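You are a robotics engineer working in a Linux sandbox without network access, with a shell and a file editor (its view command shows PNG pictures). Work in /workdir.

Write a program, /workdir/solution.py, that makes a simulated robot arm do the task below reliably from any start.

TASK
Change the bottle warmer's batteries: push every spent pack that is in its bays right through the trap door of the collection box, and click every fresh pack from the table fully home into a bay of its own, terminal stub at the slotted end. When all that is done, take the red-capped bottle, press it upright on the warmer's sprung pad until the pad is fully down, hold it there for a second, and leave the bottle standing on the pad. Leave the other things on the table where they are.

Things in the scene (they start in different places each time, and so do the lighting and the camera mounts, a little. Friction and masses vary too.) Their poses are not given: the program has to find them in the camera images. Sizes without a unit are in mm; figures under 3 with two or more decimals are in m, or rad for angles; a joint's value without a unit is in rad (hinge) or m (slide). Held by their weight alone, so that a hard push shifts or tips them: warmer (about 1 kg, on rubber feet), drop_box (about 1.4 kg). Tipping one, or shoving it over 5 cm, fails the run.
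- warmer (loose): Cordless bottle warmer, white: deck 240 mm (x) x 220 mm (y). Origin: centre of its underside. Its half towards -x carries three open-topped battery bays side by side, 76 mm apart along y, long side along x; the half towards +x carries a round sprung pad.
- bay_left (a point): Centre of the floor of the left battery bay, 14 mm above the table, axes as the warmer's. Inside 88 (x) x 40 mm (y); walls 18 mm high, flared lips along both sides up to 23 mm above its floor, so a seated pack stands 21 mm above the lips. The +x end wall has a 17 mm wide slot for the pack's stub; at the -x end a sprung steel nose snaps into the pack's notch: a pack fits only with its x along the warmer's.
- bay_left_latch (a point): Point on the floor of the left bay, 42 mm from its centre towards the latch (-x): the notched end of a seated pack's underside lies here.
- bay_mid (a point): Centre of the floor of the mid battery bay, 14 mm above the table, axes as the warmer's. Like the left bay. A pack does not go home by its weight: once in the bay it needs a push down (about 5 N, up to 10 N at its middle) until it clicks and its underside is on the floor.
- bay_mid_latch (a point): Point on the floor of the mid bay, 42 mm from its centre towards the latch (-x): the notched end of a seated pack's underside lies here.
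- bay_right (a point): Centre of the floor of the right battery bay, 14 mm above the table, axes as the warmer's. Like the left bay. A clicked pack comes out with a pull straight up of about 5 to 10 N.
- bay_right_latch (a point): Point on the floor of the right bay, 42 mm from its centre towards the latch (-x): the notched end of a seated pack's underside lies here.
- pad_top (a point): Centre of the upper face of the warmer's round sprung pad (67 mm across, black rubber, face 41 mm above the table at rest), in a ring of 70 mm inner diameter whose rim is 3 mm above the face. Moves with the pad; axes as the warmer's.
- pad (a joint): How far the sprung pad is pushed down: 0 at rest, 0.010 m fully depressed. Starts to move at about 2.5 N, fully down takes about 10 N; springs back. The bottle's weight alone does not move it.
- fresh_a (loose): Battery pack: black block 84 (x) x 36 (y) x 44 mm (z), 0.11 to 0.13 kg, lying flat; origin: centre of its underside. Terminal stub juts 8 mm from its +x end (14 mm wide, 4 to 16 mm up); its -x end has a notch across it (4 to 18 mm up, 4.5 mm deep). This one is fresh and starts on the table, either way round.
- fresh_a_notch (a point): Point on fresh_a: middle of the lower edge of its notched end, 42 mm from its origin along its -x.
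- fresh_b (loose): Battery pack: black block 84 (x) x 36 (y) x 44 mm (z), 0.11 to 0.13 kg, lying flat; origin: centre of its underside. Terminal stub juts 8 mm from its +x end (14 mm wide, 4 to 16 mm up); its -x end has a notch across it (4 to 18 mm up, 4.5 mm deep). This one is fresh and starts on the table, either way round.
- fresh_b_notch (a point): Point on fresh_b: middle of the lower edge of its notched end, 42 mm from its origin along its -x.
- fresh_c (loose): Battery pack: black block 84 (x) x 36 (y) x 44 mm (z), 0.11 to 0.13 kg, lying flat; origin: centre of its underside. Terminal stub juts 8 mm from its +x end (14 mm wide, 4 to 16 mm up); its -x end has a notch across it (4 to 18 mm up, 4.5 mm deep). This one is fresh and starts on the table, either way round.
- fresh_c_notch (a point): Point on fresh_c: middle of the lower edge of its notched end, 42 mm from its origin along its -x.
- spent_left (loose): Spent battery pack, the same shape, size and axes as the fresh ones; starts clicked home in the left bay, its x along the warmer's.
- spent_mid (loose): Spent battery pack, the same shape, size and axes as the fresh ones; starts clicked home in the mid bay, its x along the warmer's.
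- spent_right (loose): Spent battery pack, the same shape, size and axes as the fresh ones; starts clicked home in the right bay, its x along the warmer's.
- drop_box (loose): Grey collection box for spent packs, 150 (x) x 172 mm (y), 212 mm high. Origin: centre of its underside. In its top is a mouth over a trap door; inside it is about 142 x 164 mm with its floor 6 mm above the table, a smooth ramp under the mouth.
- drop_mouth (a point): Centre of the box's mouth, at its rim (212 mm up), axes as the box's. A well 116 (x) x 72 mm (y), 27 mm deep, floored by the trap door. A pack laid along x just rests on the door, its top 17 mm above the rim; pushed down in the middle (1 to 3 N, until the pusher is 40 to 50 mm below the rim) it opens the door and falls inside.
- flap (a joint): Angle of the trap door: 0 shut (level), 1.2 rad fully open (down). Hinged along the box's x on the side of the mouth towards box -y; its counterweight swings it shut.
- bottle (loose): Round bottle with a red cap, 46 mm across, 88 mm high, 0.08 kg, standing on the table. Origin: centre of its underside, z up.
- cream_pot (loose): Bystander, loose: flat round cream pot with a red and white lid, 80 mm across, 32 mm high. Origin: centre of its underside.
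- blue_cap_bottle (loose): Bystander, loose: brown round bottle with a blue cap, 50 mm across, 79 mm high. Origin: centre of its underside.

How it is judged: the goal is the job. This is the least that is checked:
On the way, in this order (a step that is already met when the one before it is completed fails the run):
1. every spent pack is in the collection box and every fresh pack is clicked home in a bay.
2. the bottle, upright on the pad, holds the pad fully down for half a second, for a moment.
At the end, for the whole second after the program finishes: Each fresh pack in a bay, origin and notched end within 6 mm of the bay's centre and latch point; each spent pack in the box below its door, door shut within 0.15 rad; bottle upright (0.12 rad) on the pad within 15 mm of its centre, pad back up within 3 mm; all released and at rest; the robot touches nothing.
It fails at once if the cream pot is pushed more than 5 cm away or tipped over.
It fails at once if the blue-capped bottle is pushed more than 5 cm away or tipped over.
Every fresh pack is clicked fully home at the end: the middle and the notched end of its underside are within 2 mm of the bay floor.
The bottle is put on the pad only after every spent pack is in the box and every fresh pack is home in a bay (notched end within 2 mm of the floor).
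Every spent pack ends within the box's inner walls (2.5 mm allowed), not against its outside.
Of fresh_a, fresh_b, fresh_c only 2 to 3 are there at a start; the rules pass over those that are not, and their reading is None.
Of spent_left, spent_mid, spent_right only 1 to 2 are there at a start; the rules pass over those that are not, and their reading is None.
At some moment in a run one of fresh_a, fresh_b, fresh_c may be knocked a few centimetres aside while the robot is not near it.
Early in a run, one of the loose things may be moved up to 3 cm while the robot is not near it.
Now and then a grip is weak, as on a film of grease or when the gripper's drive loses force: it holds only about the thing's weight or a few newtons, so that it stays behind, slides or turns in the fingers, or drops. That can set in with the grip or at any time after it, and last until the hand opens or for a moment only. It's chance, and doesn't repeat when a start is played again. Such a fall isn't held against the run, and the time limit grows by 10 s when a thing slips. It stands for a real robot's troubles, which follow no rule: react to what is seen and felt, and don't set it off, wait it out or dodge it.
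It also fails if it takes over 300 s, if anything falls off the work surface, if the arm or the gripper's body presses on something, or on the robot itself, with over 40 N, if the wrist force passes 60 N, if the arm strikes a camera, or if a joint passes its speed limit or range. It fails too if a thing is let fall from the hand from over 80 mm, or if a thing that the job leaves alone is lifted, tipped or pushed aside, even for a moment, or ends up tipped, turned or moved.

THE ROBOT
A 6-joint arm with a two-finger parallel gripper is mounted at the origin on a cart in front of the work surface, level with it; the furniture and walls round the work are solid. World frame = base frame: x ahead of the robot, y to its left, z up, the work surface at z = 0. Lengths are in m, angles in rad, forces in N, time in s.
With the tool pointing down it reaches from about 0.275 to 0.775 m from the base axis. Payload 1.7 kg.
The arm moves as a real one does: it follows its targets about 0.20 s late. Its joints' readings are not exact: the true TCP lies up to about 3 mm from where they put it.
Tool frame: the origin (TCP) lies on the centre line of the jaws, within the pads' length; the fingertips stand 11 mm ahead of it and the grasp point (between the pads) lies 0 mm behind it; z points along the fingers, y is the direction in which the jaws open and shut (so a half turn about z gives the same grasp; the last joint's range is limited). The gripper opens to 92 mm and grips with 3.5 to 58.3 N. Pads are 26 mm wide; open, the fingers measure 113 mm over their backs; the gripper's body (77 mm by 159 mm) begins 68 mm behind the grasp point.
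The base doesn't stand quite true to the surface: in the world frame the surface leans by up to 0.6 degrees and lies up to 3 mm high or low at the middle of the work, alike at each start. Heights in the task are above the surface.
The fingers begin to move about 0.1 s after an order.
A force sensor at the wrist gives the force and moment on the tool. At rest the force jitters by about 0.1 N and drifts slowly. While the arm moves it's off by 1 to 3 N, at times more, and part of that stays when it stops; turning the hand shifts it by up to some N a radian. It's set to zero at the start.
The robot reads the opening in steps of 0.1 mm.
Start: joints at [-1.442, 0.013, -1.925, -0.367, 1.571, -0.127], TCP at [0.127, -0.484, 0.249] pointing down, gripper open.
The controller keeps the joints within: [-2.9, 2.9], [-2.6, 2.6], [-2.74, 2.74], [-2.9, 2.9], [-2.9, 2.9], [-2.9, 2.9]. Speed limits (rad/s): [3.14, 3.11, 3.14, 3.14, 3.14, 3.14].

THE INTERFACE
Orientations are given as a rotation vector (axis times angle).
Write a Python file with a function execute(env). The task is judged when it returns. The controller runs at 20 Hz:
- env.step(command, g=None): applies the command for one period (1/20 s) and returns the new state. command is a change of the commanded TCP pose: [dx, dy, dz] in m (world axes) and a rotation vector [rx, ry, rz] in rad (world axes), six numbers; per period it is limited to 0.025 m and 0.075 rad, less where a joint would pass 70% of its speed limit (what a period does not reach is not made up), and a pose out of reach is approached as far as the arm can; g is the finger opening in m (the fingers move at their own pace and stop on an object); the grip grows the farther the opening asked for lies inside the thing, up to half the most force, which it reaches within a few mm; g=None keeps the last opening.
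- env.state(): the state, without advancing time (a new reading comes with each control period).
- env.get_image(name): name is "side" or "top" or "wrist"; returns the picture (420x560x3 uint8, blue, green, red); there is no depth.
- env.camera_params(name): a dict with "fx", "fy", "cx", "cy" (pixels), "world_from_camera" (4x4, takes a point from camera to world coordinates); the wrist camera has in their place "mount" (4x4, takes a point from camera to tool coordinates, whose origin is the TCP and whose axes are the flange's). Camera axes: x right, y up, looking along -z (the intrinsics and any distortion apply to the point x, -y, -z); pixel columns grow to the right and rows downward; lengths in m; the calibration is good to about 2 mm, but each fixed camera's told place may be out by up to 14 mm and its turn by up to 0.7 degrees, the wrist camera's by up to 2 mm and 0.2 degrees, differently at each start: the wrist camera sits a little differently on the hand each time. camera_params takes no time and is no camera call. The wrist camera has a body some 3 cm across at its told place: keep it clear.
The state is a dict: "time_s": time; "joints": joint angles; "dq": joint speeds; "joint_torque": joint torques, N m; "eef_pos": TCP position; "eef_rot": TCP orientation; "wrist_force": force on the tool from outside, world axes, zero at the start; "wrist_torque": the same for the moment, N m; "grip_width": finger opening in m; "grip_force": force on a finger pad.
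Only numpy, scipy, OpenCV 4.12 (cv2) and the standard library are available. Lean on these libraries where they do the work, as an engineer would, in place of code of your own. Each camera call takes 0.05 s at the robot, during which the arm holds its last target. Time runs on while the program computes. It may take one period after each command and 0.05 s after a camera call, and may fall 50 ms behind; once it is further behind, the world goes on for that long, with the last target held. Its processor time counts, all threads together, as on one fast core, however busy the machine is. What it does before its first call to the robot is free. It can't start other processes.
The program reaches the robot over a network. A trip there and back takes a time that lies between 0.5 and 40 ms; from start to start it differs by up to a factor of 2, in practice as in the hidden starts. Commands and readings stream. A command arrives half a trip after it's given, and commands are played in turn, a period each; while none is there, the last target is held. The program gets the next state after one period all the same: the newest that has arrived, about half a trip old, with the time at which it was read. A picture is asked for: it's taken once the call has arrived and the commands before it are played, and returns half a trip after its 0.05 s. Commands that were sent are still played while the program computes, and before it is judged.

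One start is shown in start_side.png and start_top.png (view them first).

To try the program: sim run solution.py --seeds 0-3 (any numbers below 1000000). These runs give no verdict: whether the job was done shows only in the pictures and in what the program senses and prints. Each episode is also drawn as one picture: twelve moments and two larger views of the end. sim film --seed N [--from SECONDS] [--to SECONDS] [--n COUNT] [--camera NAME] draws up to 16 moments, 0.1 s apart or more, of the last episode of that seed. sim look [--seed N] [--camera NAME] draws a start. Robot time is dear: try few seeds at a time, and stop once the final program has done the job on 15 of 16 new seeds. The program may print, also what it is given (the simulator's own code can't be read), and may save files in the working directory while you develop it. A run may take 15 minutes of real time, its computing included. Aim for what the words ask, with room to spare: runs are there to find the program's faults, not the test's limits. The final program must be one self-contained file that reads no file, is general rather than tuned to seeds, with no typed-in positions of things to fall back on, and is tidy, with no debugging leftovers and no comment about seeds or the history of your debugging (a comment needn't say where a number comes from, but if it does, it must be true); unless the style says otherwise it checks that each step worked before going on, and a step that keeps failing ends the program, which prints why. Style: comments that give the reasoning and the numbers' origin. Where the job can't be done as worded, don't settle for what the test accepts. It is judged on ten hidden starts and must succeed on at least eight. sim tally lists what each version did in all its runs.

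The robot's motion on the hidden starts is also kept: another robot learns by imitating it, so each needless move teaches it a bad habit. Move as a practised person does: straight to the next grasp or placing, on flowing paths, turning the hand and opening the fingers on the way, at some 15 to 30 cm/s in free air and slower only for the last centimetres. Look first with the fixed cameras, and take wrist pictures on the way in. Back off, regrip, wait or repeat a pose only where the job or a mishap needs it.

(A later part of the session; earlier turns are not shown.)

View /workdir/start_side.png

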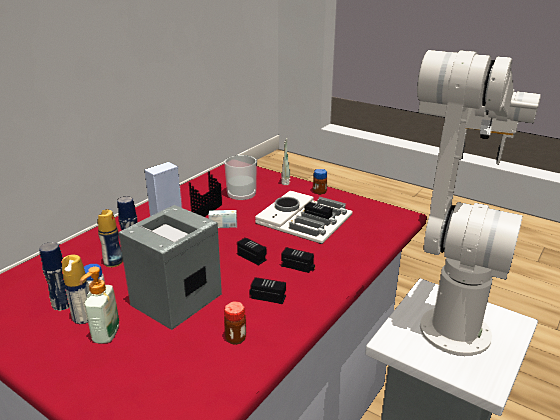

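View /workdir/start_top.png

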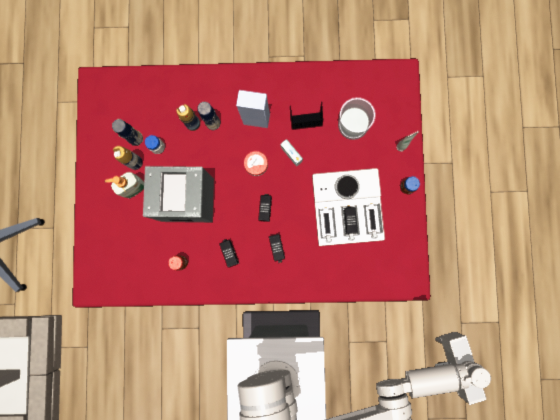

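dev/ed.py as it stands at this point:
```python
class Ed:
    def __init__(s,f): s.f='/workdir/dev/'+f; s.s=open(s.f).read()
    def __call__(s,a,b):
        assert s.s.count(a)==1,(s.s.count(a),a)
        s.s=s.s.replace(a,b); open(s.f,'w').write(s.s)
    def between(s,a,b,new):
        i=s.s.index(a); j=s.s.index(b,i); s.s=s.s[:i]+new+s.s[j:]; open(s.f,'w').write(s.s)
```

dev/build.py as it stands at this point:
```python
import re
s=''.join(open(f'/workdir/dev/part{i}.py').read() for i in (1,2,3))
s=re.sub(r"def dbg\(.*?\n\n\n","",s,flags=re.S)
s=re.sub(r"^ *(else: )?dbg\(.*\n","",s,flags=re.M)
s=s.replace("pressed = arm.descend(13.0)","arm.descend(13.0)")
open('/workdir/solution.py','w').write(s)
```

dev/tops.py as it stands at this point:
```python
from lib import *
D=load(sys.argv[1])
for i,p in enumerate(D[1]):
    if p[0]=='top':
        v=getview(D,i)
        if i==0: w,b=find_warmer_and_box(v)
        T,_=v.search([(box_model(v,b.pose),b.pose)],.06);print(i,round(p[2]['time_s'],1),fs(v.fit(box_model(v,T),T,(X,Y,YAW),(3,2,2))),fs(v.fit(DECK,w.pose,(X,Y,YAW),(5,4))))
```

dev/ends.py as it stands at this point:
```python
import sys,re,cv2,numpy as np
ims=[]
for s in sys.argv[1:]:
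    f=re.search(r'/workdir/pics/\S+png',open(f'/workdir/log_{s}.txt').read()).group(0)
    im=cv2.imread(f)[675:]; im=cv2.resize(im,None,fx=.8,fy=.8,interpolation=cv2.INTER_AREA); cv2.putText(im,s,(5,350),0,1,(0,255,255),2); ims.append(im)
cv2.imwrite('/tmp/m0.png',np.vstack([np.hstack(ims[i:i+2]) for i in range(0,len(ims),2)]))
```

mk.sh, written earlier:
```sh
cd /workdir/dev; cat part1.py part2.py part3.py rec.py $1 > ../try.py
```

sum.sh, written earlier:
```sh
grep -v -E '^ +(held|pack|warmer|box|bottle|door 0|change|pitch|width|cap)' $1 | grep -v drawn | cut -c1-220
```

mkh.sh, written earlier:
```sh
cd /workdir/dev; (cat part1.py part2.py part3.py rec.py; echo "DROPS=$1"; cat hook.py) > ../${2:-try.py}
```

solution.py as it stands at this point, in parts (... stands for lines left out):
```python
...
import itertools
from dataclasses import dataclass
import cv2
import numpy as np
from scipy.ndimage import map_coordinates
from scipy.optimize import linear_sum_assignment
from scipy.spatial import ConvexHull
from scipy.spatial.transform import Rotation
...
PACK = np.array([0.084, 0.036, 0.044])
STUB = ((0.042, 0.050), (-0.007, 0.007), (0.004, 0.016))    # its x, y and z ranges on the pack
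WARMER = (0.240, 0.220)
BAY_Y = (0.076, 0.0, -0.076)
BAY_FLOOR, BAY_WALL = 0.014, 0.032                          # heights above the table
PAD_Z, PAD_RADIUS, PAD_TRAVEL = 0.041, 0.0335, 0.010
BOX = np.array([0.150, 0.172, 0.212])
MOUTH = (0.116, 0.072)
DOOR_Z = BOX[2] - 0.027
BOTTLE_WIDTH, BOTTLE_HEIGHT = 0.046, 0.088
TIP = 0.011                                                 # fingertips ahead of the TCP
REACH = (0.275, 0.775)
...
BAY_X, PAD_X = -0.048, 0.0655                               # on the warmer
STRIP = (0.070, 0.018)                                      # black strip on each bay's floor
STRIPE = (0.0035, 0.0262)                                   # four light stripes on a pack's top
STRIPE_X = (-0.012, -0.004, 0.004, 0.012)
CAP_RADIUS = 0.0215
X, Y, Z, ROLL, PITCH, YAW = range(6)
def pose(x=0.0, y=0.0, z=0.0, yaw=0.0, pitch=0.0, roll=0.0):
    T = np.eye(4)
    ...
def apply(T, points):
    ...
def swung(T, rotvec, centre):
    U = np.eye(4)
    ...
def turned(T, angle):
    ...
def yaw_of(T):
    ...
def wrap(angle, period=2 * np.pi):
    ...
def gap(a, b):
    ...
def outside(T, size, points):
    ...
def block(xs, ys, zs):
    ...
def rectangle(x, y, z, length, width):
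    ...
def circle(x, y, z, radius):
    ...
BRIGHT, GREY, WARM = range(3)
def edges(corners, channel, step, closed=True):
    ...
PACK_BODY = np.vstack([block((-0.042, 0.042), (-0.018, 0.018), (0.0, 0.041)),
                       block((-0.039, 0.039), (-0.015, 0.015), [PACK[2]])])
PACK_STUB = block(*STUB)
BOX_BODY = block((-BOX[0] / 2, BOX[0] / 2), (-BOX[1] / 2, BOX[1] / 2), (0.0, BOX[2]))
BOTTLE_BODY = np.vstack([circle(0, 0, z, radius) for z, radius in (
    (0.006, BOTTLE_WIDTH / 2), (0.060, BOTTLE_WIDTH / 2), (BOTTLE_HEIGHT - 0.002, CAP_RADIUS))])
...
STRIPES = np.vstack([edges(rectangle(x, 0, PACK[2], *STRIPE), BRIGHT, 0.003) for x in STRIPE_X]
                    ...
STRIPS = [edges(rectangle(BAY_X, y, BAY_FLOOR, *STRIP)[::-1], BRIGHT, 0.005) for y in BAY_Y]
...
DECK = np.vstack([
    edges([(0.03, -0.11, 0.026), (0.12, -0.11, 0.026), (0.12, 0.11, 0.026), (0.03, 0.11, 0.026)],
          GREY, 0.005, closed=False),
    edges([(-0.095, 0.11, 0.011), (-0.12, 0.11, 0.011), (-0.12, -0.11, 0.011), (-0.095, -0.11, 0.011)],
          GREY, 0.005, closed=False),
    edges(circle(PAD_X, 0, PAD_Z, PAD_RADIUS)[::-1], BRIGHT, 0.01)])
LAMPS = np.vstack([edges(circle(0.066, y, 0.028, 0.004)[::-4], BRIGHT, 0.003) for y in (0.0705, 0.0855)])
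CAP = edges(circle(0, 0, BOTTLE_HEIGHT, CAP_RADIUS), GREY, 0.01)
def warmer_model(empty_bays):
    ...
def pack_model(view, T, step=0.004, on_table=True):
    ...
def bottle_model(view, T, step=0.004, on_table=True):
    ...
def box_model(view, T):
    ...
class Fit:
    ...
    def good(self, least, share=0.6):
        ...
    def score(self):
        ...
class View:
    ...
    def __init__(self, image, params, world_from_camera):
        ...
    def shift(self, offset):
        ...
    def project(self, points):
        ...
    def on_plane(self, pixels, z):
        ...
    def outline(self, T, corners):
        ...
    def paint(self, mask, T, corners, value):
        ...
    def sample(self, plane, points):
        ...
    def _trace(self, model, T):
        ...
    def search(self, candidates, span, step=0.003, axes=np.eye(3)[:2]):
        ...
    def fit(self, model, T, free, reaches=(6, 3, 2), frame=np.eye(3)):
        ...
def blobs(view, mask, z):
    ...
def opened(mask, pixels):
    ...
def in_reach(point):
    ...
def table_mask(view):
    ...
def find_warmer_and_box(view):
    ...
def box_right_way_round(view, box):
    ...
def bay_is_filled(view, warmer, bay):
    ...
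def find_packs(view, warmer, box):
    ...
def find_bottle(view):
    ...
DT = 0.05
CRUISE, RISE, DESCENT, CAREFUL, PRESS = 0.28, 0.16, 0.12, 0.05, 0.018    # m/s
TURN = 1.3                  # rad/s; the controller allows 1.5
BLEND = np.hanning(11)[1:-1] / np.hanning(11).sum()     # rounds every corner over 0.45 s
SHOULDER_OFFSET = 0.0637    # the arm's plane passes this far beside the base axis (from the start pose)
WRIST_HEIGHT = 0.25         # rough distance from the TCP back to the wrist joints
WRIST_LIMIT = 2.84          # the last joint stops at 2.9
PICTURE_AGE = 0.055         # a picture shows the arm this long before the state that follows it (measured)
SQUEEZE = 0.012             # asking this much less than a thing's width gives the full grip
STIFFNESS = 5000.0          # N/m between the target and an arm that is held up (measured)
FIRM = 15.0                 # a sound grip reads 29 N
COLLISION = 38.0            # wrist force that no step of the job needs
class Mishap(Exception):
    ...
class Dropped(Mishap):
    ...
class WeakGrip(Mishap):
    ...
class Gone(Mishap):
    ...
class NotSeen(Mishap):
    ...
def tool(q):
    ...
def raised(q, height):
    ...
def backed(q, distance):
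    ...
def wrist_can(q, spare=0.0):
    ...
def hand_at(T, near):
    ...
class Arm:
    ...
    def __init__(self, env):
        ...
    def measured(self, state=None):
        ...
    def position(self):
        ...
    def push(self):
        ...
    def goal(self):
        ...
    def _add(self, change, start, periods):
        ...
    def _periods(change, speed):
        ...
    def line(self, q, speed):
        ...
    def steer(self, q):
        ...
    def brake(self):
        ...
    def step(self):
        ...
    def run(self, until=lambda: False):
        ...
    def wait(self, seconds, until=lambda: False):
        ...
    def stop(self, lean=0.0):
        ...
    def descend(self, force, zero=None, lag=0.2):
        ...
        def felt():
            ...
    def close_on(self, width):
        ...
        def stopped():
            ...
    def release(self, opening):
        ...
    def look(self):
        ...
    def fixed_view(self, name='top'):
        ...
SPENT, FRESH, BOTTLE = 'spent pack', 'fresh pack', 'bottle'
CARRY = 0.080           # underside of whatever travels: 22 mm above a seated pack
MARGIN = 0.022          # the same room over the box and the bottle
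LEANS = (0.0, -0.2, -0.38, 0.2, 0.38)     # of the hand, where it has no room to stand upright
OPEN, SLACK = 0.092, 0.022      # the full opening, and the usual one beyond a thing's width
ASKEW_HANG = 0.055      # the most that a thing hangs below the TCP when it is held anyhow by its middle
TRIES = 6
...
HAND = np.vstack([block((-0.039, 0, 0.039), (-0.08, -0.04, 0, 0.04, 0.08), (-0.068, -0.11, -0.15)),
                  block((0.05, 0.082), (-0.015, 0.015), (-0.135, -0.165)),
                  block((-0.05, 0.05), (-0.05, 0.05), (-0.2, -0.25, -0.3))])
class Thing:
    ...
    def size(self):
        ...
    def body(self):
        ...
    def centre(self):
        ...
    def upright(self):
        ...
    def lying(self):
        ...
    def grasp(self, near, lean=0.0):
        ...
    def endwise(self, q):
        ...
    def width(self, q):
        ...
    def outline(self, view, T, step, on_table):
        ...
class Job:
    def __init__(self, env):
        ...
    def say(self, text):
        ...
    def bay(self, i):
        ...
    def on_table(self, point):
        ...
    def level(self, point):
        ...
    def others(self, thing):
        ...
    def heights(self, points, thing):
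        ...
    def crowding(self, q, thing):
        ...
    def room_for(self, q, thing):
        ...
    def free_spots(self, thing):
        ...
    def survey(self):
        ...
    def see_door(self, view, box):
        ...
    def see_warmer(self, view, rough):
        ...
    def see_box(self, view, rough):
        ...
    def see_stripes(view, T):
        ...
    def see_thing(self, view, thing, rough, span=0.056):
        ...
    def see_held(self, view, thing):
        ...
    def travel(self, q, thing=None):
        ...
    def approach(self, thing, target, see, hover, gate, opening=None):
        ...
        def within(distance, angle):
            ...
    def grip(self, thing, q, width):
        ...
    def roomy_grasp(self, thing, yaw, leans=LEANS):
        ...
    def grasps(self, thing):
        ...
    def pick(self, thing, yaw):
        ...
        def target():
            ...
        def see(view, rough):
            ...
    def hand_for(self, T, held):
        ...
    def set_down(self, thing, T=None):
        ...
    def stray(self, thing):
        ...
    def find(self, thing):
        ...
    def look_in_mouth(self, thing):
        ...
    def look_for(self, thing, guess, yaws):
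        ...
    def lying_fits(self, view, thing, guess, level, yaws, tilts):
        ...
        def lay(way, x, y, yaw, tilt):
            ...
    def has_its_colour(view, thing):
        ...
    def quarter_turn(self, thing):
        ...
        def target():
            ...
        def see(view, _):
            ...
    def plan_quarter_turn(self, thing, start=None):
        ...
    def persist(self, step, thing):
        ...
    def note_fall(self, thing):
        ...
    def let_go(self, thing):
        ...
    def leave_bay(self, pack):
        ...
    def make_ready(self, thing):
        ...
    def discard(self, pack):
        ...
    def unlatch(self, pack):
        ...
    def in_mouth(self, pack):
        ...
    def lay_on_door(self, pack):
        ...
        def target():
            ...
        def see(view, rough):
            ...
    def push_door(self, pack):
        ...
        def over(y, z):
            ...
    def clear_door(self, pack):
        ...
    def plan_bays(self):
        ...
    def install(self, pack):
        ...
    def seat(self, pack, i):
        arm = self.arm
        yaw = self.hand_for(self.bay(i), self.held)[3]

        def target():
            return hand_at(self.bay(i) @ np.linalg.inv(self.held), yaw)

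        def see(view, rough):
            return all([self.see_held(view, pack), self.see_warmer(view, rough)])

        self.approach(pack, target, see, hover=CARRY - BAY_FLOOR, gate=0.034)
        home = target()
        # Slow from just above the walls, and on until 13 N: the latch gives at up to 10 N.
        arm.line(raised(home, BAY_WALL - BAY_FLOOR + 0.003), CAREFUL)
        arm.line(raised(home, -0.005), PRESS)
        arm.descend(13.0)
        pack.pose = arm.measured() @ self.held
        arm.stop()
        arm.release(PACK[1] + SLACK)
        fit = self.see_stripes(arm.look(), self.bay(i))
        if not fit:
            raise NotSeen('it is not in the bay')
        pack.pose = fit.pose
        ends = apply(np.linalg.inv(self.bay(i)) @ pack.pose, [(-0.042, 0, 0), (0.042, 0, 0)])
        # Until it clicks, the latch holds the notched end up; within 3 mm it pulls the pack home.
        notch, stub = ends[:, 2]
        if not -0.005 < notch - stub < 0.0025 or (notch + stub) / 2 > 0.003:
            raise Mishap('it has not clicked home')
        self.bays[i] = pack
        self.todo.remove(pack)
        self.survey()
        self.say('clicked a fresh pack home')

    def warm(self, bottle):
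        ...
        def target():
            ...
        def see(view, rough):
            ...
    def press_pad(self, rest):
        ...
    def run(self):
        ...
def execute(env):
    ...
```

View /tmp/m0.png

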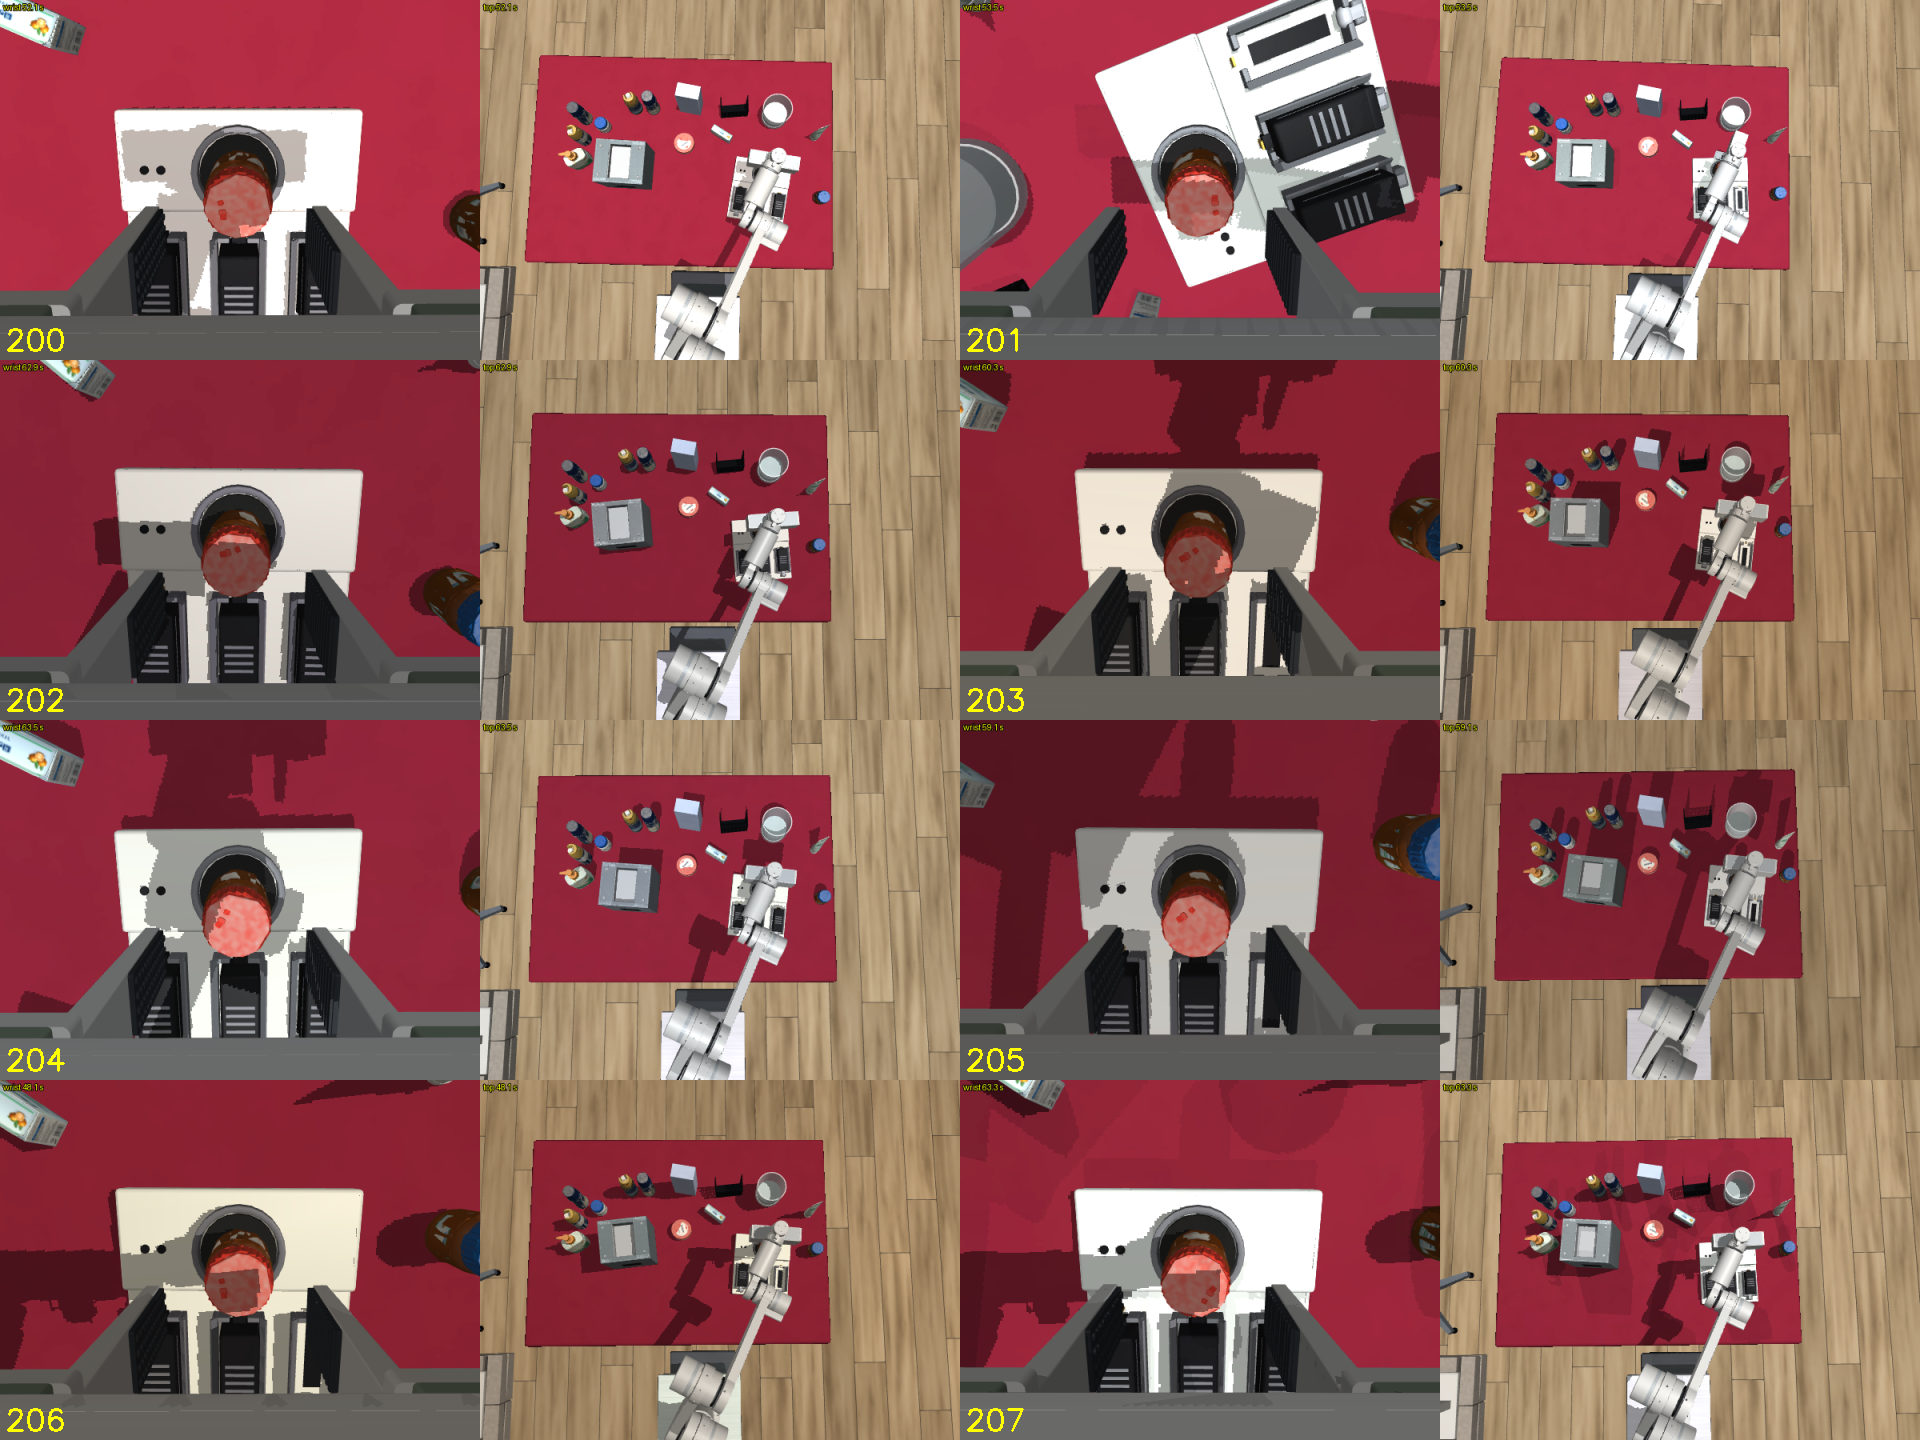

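```bash
cd /workdir/dev; python3 - <<'E'
from ed import Ed
r=Ed('part3.py')
r('''        # Slow from just above the walls, and on until 13 N: the latch gives at up to 10 N.
''','''        # Slow from just above the walls, and on until 13 N: the latch gives at up to 10 N. The last
        # millimetres are slower still, since the arm runs on for 0.2 s after the floor is felt.
''')
r('''        arm.line(raised(home, -0.005), PRESS)
''','''        arm.line(raised(home, 0.001), PRESS)
        arm.line(raised(home, -0.006), PRESS / 2)
''')
E
python3 build.py; sh mkh.sh "[(0,0.555)]" tryA.py; sh mkh.sh "[(0,0.012)]" tryB.py; sh mk.sh; cd ..; (sim run tryA.py --seeds 0 > log1.txt 2>&1 & sim run tryB.py --seeds 0 > log2.txt 2>&1 & sim run try.py --seeds 202 > log3.txt 2>&1; wait); for i in 1 2 3; do sh dev/sum.sh log$i.txt; done; sim tally | tail -4; python3 dev/tops.py $(grep -o '/workdir/data.*pkl' log1.txt) | sed -n '1p;$p'; python3 dev/tops.py $(grep -o '/workdir/data.*pkl' log2.txt)| sed -n '1p;$p'
```

```text
seed 0: ran (45.79 s, 0.67 s of it while the program computed)
  peaks (forces smoothed over 0.04 s; joint_speed as a share of its limit): {'wrist_N': 21.57, 'joint_speed': 0.36}
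  printed:
      0.2 s  1 spent and 2 fresh packs
       INJECT (0, 0.555) 7.3333 [0.6 0.2 0.3]
      7.9 s  spent pack: it slipped out of the fingers
          find 0 [654.3 324.9 210.6] [-175.    15.1  -82.3] 108/163 [652.3 287.  210.6] [  2.6  16.3 -72.2] 92/163 [651.6 326.5 227.7] [-175.5   -0.4  -88.1] 73/137
          find tilted 0 [655.5 283.1 221.4] [-173.6   35.4   89.4] 111/160 [650.2 326.2 222.3] [  7.1 -37.5  88.9] 111/161 [650.6 326.2 221.3] [-173.2   35.1  -89.3] 108/160
          door depth 0 45.000000000000014
     12.8 s  pushed a spent pack through the door
          press 1 [-2.4  0.2 14.7] 0.09218905646452003
          seat 1 [-40.8  -0.6   0.6  43.2  -0.1   0.6]
     22.4 s  clicked a fresh pack home
          press 1 [-5.3  1.7 15.1] -0.8066910763353183
          seat 1 [-40.3  -0.5  -0.5  43.7  -0.6  -0.5]
     31.6 s  clicked a fresh pack home
          pad 0 16.792457279466767 -8.048895102972853
     44.2 s  the bottle stands on the pad
    /workdir/data/r_23269625.pkl
1 run
seed 0: ran (51.82 s, 0.42 s of it while the program computed)
  peaks (forces smoothed over 0.04 s; joint_speed as a share of its limit): {'wrist_N': 21.71, 'joint_speed': 0.36}
  printed:
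      0.3 s  1 spent and 2 fresh packs
      5.2 s  spent pack: it slipped out of the fingers
          in bay 1 [ 500.  -326.6   18.2] [-11.5   0.1   0. ] 99/99
          in bay 0 [ 499.6 -326.4   16.5] [-11.5   0.1   0. ] 120/120
          door depth 0 45.00000000000007
     16.5 s  pushed a spent pack through the door
          press 1 [-2.4 -0.3 15.7] 0.29853689212681195
          seat 1 [-40.4  -0.6   0.2  43.6  -0.3   0.2]
     25.9 s  clicked a fresh pack home
     30.8 s  fresh pack: the grip has gone weak
     31.2 s  fresh pack: it slipped out of the fingers
          press 1 [-5.4  1.1 15.6] -0.622304458144235
          seat 1 [-40.4  -0.5  -0.6  43.6  -0.5  -0.6]
     37.8 s  clicked a fresh pack home
          pad 0 16.824167701257952 -7.679626452869625
     50.4 s  the bottle stands on the pad
    /workdir/data/r_23293509.pkl
1 run
seed 202: ran (67.43 s, 0.58 s of it while the program computed)
  peaks (forces smoothed over 0.04 s; joint_speed as a share of its limit): {'wrist_N': 25.39, 'joint_speed': 0.37}
  printed:
      0.3 s  2 spent and 3 fresh packs
      4.5 s  spent pack: the grip has gone weak
          in bay 1 [ 504.4 -323.5   16.4] [3.9 0.1 0. ] 120/120
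          in bay 0 [ 504.4 -323.5   16.4] [4.  0.1 0. ] 120/120
          door depth 0 44.999999999999986
     16.0 s  pushed a spent pack through the door
          press 1 [-5.3  2.7 16.3] 1.4178973991886141
          seat 1 [-40.8  -1.4   1.7  43.2  -1.3   1.7]
     24.2 s  clicked a fresh pack home
          door depth 0 45.000000000000014
     34.8 s  pushed a spent pack through the door
          press 1 [-4.2  2.  15.3] -0.3450624024866483
          seat 1 [-40.9  -0.7  -0.2  43.1  -0.4  -0.2]
     44.2 s  clicked a fresh pack home
          press 1 [-5.8  3.  16.7] 0.40101867208214986
          seat 1 [-41.1  -0.9   0.4  42.9  -0.7   0.4]
     53.6 s  clicked a fresh pack home
          pad 0 16.75514807709612 -8.064630315843424
     65.9 s  the bottle stands on the pad
    /workdir/data/r_23305016.pkl
1 run
version 32, tryA.py: 1 runs, on seeds 0; peak wrist force 22 N, highest fall 71 mm, largest shift of a thing to be left alone 0 mm
version 33, tryB.py: 1 runs, on seeds 0; peak wrist force 22 N, highest fall 54 mm, largest shift of a thing to be left alone 0 mm
version 34, try.py: 1 runs, on seeds 202; peak wrist force 25 N, highest fall 70 mm, largest shift of a thing to be left alone 0 mm
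The program as it stands hasn't run.
0 0.1 [652.15 297.64   0.  ] [3.1 0.  0. ] 132/138 [ 566.69 -258.26    0.  ] [-11.49   0.     0.  ] 166/166
29 44.3 [652.04 298.56   0.  ] [3.09 0.   0.  ] 131/138 [ 563.92 -256.8    -0.  ] [-12.06   0.     0.  ] 74/166
0 0.1 [652.15 297.64   0.  ] [3.1 0.  0. ] 132/138 [ 566.69 -258.26    0.  ] [-11.49   0.     0.  ] 166/166
34 50.4 [652.21 298.04   0.  ] [2.98 0.   0.  ] 133/138 [ 565.12 -257.65    0.  ] [-11.71   0.     0.  ] 73/166
```

```bash
cd /workdir; python3 -m pyflakes solution.py; md5sum solution.py; for g in "300 301 302 303" "304 305 306 307"; do (for s in $g; do sim run solution.py --seeds $s > log_$s.txt 2>&1 & done; wait); done; cat log_30[0-7].txt | grep -v -E "printed|^1 run|drawn"; sim tally | tail -1; python3 dev/ends.py 300 301 302 303 304 305 306 307
```

View /tmp/m0.png

```text
cdfeef9560d30a948bb30787b8b48015  solution.py
seed 300: ran (132.07 s, 1.45 s of it while the program computed)
  peaks (forces smoothed over 0.04 s; joint_speed as a share of its limit): {'wrist_N': 28.87, 'joint_speed': 0.39}
      0.3 s  2 spent and 2 fresh packs
     12.1 s  pushed a spent pack through the door
     21.6 s  clicked a fresh pack home
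     33.9 s  pushed a spent pack through the door
     40.9 s  fresh pack: it is not in the bay
     66.3 s  fresh pack: it is not in the bay
     92.0 s  fresh pack: it is not in the bay
    118.7 s  clicked a fresh pack home
    130.8 s  the bottle stands on the pad
seed 301: ran (50.43 s, 0.21 s of it while the program computed)
  peaks (forces smoothed over 0.04 s; joint_speed as a share of its limit): {'wrist_N': 24.37, 'joint_speed': 0.37}
      0.2 s  1 spent and 2 fresh packs
      5.2 s  spent pack: it slipped out of the fingers
      8.5 s  spent pack: the grip has gone weak
     20.1 s  pushed a spent pack through the door
     28.4 s  clicked a fresh pack home
     36.4 s  clicked a fresh pack home
     49.1 s  the bottle stands on the pad
seed 302: ran (56.98 s, 0.18 s of it while the program computed)
  peaks (forces smoothed over 0.04 s; joint_speed as a share of its limit): {'wrist_N': 27.15, 'joint_speed': 0.37}
      0.2 s  2 spent and 2 fresh packs
      4.6 s  spent pack: the grip has gone weak
     15.9 s  pushed a spent pack through the door
     23.9 s  clicked a fresh pack home
     34.0 s  pushed a spent pack through the door
     43.4 s  clicked a fresh pack home
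     55.7 s  the bottle stands on the pad
seed 303: ran (52.98 s, 0.17 s of it while the program computed)
  peaks (forces smoothed over 0.04 s; joint_speed as a share of its limit): {'wrist_N': 30.73, 'joint_speed': 0.36}
      0.2 s  2 spent and 2 fresh packs
     11.9 s  pushed a spent pack through the door
     20.0 s  clicked a fresh pack home
     30.0 s  pushed a spent pack through the door
     39.5 s  clicked a fresh pack home
     51.7 s  the bottle stands on the pad
seed 304: ran (50.06 s, 0.11 s of it while the program computed)
  peaks (forces smoothed over 0.04 s; joint_speed as a share of its limit): {'wrist_N': 24.14, 'joint_speed': 0.35}
      0.2 s  1 spent and 3 fresh packs
     11.9 s  pushed a spent pack through the door
     20.1 s  clicked a fresh pack home
     27.4 s  clicked a fresh pack home
     36.5 s  clicked a fresh pack home
     48.8 s  the bottle stands on the pad
seed 305: ran (53.14 s, 0.23 s of it while the program computed)
  peaks (forces smoothed over 0.04 s; joint_speed as a share of its limit): {'wrist_N': 32.94, 'joint_speed': 0.36}
      0.2 s  2 spent and 2 fresh packs
     12.3 s  pushed a spent pack through the door
     19.9 s  clicked a fresh pack home
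     30.2 s  pushed a spent pack through the door
     39.5 s  clicked a fresh pack home
     51.8 s  the bottle stands on the pad
seed 306: ran (56.96 s, 0.1 s of it while the program computed)
  peaks (forces smoothed over 0.04 s; joint_speed as a share of its limit): {'wrist_N': 16.13, 'joint_speed': 0.41}
      0.2 s  0 spent and 2 fresh packs
      9.2 s  fresh pack: the wrist camera does not find what it is heading for
     20.8 s  fresh pack: the wrist camera does not find what it is heading for
     29.4 s  fresh pack: the wrist camera does not find what it is heading for
     38.1 s  fresh pack: the wrist camera does not find what it is heading for
     46.8 s  fresh pack: the wrist camera does not find what it is heading for
     55.4 s  fresh pack: the wrist camera does not find what it is heading for
    Stopped: the fresh pack failed 6 times
seed 307: ran (42.8 s, 0.12 s of it while the program computed)
  peaks (forces smoothed over 0.04 s; joint_speed as a share of its limit): {'wrist_N': 28.1, 'joint_speed': 0.38}
      0.3 s  1 spent and 2 fresh packs
     12.3 s  pushed a spent pack through the door
     20.1 s  clicked a fresh pack home
     29.6 s  clicked a fresh pack home
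     41.5 s  the bottle stands on the pad
version 35, solution.py as it stands: 8 runs, on seeds 300-307; peak wrist force 33 N, highest fall 67 mm, largest shift of a thing to be left alone 0 mm
```

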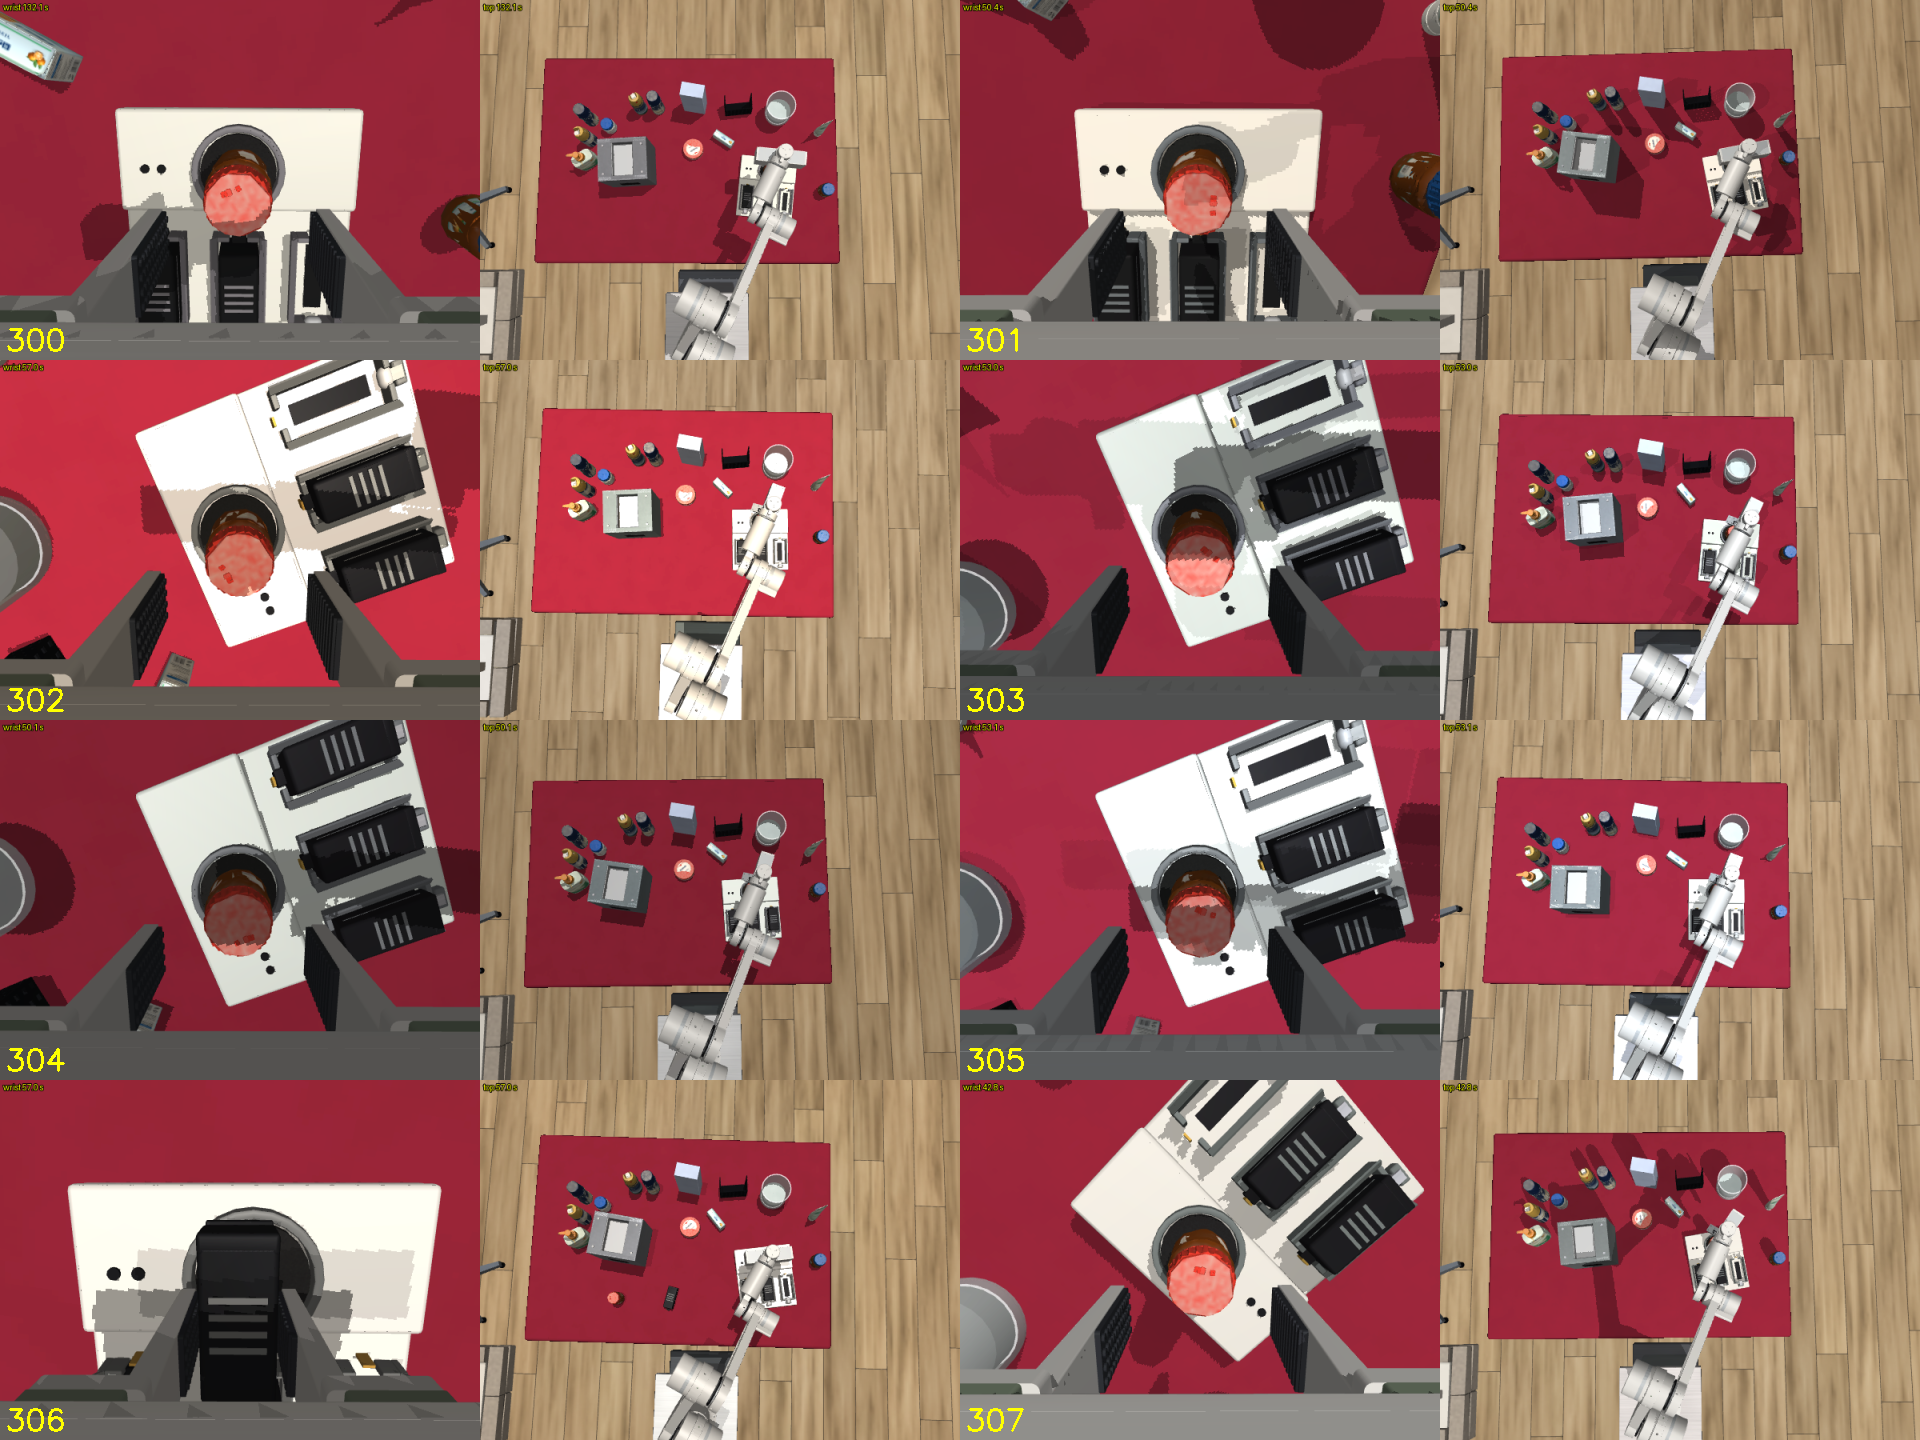

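```bash
cd /workdir; cat probe0.py; cat > probe2.py <<'E'
import pickle,time
def execute(env):
    d={}
    for c in ('top','side'): d[c]=env.get_image(c); d[c+'_p']=env.camera_params(c)
    n='/workdir/data/g_%d.pkl'%(time.time()*1000%1e8); pickle.dump(d,open(n,'wb')); print(n)
E
(sim run try.py --seeds 300 > logt_300.txt 2>&1 & sim run probe2.py --seeds 306 > logp.txt 2>&1; wait); cat logp.txt; sed -n '/33\.[0-9] s/,/ 6[0-9]\.[0-9] s/p' logt_300.txt | head -60; sh dev/sum.sh logt_300.txt
```

```text
import numpy as np, cv2, pickle, os, time
def execute(env):
    d={'state':env.state()}
    for c in ('top','side','wrist'):
        d[c]=env.get_image(c); d[c+'_p']=env.camera_params(c)
    np.set_printoptions(precision=4,suppress=True)
    n='/workdir/data/s0_%d.pkl'%(time.time()*1000)
    pickle.dump(d,open(n,'wb'))
    print(n, os.getcwd())
seed 306: ran (1.43 s)
  peaks (forces smoothed over 0.04 s; joint_speed as a share of its limit): {'wrist_N': 0.01, 'joint_speed': 0.0}
  printed:
    /workdir/data/g_23688161.pkl
1 run
     33.9 s  pushed a spent pack through the door
          pack 1 [472.2 151.2  -1.5] [-1.2  0.1 -0. ] 115/117 [472.1 150.9  -2.3] [-2.1  0.1  0. ] 120/120 [472.2 151.2  -2.3] [-2.1  0.1  0. ] 326/345 [472.3 151.1  -2.3] [177.9   0.1   0. ] 290/322
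          pack 0 [471.6 151.5  -1.5] [-2.1  0.1  0. ] 119/119 [472.1 151.4  -2.2] [-2.   0.1  0. ] 120/120 [472.  151.5  -2.2] [-2.   0.1  0. ] 286/356 [472.1 151.5  -2.2] [178.    0.1   0. ] 238/322
          change 0 [0.  0.5 0.1 0.7 0. ]
          pitch 0 -0.5 118 118 0.1 0.1
          held 0 [ -0.4  -0.5 -40.9] [-0.   0.1 -0. ] 118/118
          width 0 0.035805000000000003 29.145832657814026
          pitch 0 -0.7 116 116 0.12 0.12
          held 0 [ -0.5  -0.6 -41.2] [-0.   0.1 -0. ] 116/116
          warmer 1 [ 557.7 -236.2    1.1] [-6.   0.1  0. ] 67/81
          pitch 0 -0.7 118 118 0.13 0.14
          held 0 [ -0.5  -0.6 -41.2] [-0.1  0.1 -0. ] 118/118
          warmer 0 [ 558.5 -237.9    3.3] [-5.8  0.1  0. ] 81/98
          change 0 [-0.4 -2.5  0.   4.7 -0. ]
          press 1 [-5.4  7.9 20.1] 17.178465388393086
          pitch 0 17.1 48 120 0.7 0.58
     40.8 s  fresh pack: it is not in the bay
          stray 0 []
          stray 0 [(array([ 0.5, -0.2]), np.float64(3.0407053204368117), 0.08696384727954865, 0.04350735992193222)]
          find 0 [ 516.  -157.2   28. ] [ -5.7   7.3 -11.8] 199/285 [ 517.6 -158.5   45. ] [ -6.    6.3 -10.8] 190/285 [ 516.1 -175.3   44.7] [ -6.1   3.4 -97.4] 132/175
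          find tilted 0 [ 516.  -157.2   28. ] [ -5.7   7.3 -11.8] 199/285 [ 517.6 -158.5   45. ] [ -6.    6.3 -10.8] 190/285 [ 516.1 -175.3   44.7] [ -6.1   3.4 -97.4] 132/175
          askew 1 [ 517.1 -157.8   28. ] [ -5.3   7.3 -11.8] 96/113
          askew 0 [ 518.4 -157.6   28. ] [ -6.8   7.3 -11.8] 112/116
          change 0 [  1.5   0.1  -0.  -27.5   0. ]
          pitch 0 -6.3 72 100 0.44 0.25
          held 0 [  1.   -7.8 -29.6] [  0.    1.2 -11.9] 98/102
          width 0 0.03801 28.150591137902552
          stray 0 []
          stray 0 [(array([ 0.5, -0.1]), np.float64(3.0840246982022044), 0.08247122913599014, 0.026820281520485878)]
          find 0 [525.2 -52.7   0.2] [-6.1  0.1 -0. ] 246/247 [525.2 -52.7   0.2] [174.    0.1   0. ] 228/243 [526.  -52.8  44.2] [ -5.8  -0.1 180. ] 102/127
          pack 1 [525.2 -52.7   0.2] [-6.   0.1  0. ] 85/85 [525.2 -52.7  -0.5] [-5.7  0.1  0. ] 120/120 [525.2 -52.7  -0.5] [-5.7  0.1  0. ] 247/252 [525.1 -52.7  -0.5] [174.3   0.1   0. ] 218/244
          pack 0 [523.8 -52.2   0.2] [-6.2  0.1  0. ] 116/119 [524.6 -52.3   0.3] [-5.8  0.1  0. ] 120/120 [524.5 -52.3   0.3] [-5.8  0.1  0. ] 285/356 [524.5 -52.2   0.3] [174.2   0.1   0. ] 243/322
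          change 0 [-0.6  0.4  0.8 -2.4 -0. ]
          pitch 0 -0.7 120 120 0.15 0.15
          held 0 [  0.2  -0.5 -41.4] [0.  0.1 0. ] 120/120
          width 0 0.035805000000000003 29.141644835472107
          pitch 0 -0.6 118 118 0.14 0.14
          held 0 [  0.2  -0.6 -41.4] [-0.1  0.1  0. ] 118/118
          warmer 1 [ 558.  -236.4    1.3] [-6.1  0.1  0. ] 63/82
          pitch 0 -0.8 120 120 0.13 0.13
          held 0 [  0.2  -0.5 -41.5] [-0.1  0.1  0. ] 120/120
          warmer 0 [ 558.4 -237.9    3.2] [-5.8  0.1  0. ] 77/97
          change 0 [-1.  -2.4  0.2  6.9 -0. ]
          press 1 [-4.6  7.  19.4] 17.04557112330235
          pitch 0 14.5 55 120 0.64 0.61
     66.4 s  fresh pack: it is not in the bay
seed 300: stopped at 156.95 s: the program stopped with an error, or used up its computing time (156.95 s, 2.16 s of it while the program computed)
  peaks (forces smoothed over 0.04 s; joint_speed as a share of its limit): {'wrist_N': 29.88, 'joint_speed': 0.39}
  printed:
      0.3 s  2 spent and 2 fresh packs
          door depth 0 45.00000000000007
     12.0 s  pushed a spent pack through the door
          press 1 [-4.1  2.7 15.7] 0.6202039072734367
          seat 1 [-40.6  -0.7   0.6  43.4  -0.6   0.6]
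     21.5 s  clicked a fresh pack home
          door depth 0 44.99999999999996
     33.9 s  pushed a spent pack through the door
          press 1 [-5.4  7.9 20.1] 17.178465388393086
     40.8 s  fresh pack: it is not in the bay
          stray 0 []
          stray 0 [(array([ 0.5, -0.2]), np.float64(3.0407053204368117), 0.08696384727954865, 0.04350735992193222)]
          find 0 [ 516.  -157.2   28. ] [ -5.7   7.3 -11.8] 199/285 [ 517.6 -158.5   45. ] [ -6.    6.3 -10.8] 190/285 [ 516.1 -175.3   44.7] [ -6.1   3.4 -97.4] 132/175
          find tilted 0 [ 516.  -157.2   28. ] [ -5.7   7.3 -11.8] 199/285 [ 517.6 -158.5   45. ] [ -6.    6.3 -10.8] 190/285 [ 516.1 -175.3   44.7] [ -6.1   3.4 -97.4] 132/175
          askew 1 [ 517.1 -157.8   28. ] [ -5.3   7.3 -11.8] 96/113
          askew 0 [ 518.4 -157.6   28. ] [ -6.8   7.3 -11.8] 112/116
          stray 0 []
          stray 0 [(array([ 0.5, -0.1]), np.float64(3.0840246982022044), 0.08247122913599014, 0.026820281520485878)]
          find 0 [525.2 -52.7   0.2] [-6.1  0.1 -0. ] 246/247 [525.2 -52.7   0.2] [174.    0.1   0. ] 228/243 [526.  -52.8  44.2] [ -5.8  -0.1 180. ] 102/127
          press 1 [-4.6  7.  19.4] 17.04557112330235
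     66.4 s  fresh pack: it is not in the bay
          stray 0 []
          stray 0 [(array([ 0.5, -0.2]), np.float64(3.0407053204368117), 0.08696384727954865, 0.04350735992193222)]
          find 0 [ 518.2 -151.7   23.7] [-6.2  4.4 -4.8] 226/289 [ 520.8 -151.5   66.2] [  -6.1    1.9 -170.3] 140/173 [ 524.1 -153.9   24. ] [172.2   3.9   6.9] 188/274
          askew 1 [ 518.  -152.4   23.7] [-6.3  4.4 -4.8] 84/114
          askew 0 [ 519.9 -152.8   23.7] [-5.8  4.4 -4.8] 96/119
          stray 0 []
          stray 0 [(array([ 0.5, -0.1]), np.float64(3.1392662492195544), 0.08535106480121613, 0.02940547838807106)]
          find 0 [525.6 -55.2   0.2] [-7.   0.1 -0. ] 246/247 [525.5 -55.2   0.2] [173.1   0.1   0. ] 230/243 [526.3 -55.2  44.2] [ -6.9  -0.1 180. ] 108/127
          press 1 [-6.1  9.6 20.8] 17.047492405827132
     91.9 s  fresh pack: it is not in the bay
          stray 0 []
          stray 0 [(array([ 0.5, -0.2]), np.float64(3.068894081626974), 0.08683788031339645, 0.043232157826423645)]
          find 0 [ 517.7 -158.6   45. ] [ -6.1   6.3 -10.9] 195/285 [ 521.  -150.9   66.3] [  -6.     2.6 -172.8] 131/173 [ 524.9 -137.3   73.7] [173.9  -1.  -83. ] 120/167
          find tilted 0 [ 517.7 -158.6   45. ] [ -6.1   6.3 -10.9] 195/285 [ 521.  -150.9   66.3] [  -6.     2.6 -172.8] 131/173Traceback (most recent call last):
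      File "/workdir/try.py", line 1612, in execute
        _pk.dump((r.log,r.pics,{c:env.camera_params(c) for c in('top','side','wrist')}),open(n,'wb')); print(n)
        ~~~~~~~~^^^^^^^^^^^^^^^^^^^^^^^^^^^^^^^^^^^^^^^^^^^^^^^^^^^^^^^^^^^^^^^^^^^^^^^^^^^^^^^^^^^^^
    OSError: [Errno 27] File too large
     [ 524.9 -137.3   73.7] [173.9  -1.  -83. ] 120/167
          askew 1 [ 517.3 -158.6   45. ] [ -6.    6.3 -10.9] 86/113
          askew 0 [ 519.3 -158.4   45. ] [ -6.3   6.3 -10.9] 88/117
          stray 0 []
          stray 0 [(array([ 0.5, -0. ]), np.float64(3.0840246982022044), 0.08558304607868195, 0.03008161298930645)]
          find 0 [525.7 -51.5   0.1] [-5.1  0.1  0. ] 245/247 [525.6 -51.5   0.1] [174.9   0.1   0. ] 228/243 [526.5 -51.5  44.1] [ -4.9  -0.1 180. ] 104/127
          press 1 [-5.4  5.6 17.5] 16.733003409643587
    117.6 s  fresh pack: it is not in the bay
          stray 0 []
          stray 0 [(array([ 0.5, -0.2]), np.float64(3.0102821670920736), 0.08966563642024994, 0.04145408421754837)]
          find 0 [ 523.7 -152.2   23.6] [174.4   4.    4.6] 205/280 [ 523.4 -132.4   37.3] [174.1  -0.1 -85.3] 123/168 [ 520.  -130.3   42.5] [-5.7  4.  93.4] 103/133
          find tilted 0 [ 523.7 -152.2   23.6] [174.4   4.    4.6] 205/280 [ 521.9 -130.5   47. ] [-6.8 -9.5 94.4] 132/183 [ 523.4 -132.4   37.3] [174.1  -0.1 -85.3] 123/168
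          askew 1 [ 522.  -152.7   23.6] [173.6   4.    4.6] 85/104
          askew 0 [ 519.1 -152.5   23.6] [174.    4.    4.6] 94/108
          stray 0 []
          stray 0 [(array([ 0.5, -0.1]), np.float64(3.0840378808496003), 0.08562451601028442, 0.026826754212379456)]
          find 0 [528.7 -55.    0.3] [-7.3  0.1  0. ] 245/247 [528.7 -54.9   0.3] [172.7   0.1   0. ] 226/243 [529.4 -55.   44.3] [ -7.2  -0.1 180. ] 108/127
          press 1 [-4.7  5.8 16.7] -1.3543155086161858
          seat 1 [-40.6  -0.4  -1.   43.4  -0.3  -1. ]
    144.7 s  clicked a fresh pack home
          pad 0 16.626038256364886 -8.595964731723887
    156.8 s  the bottle stands on the pad
1 run
```

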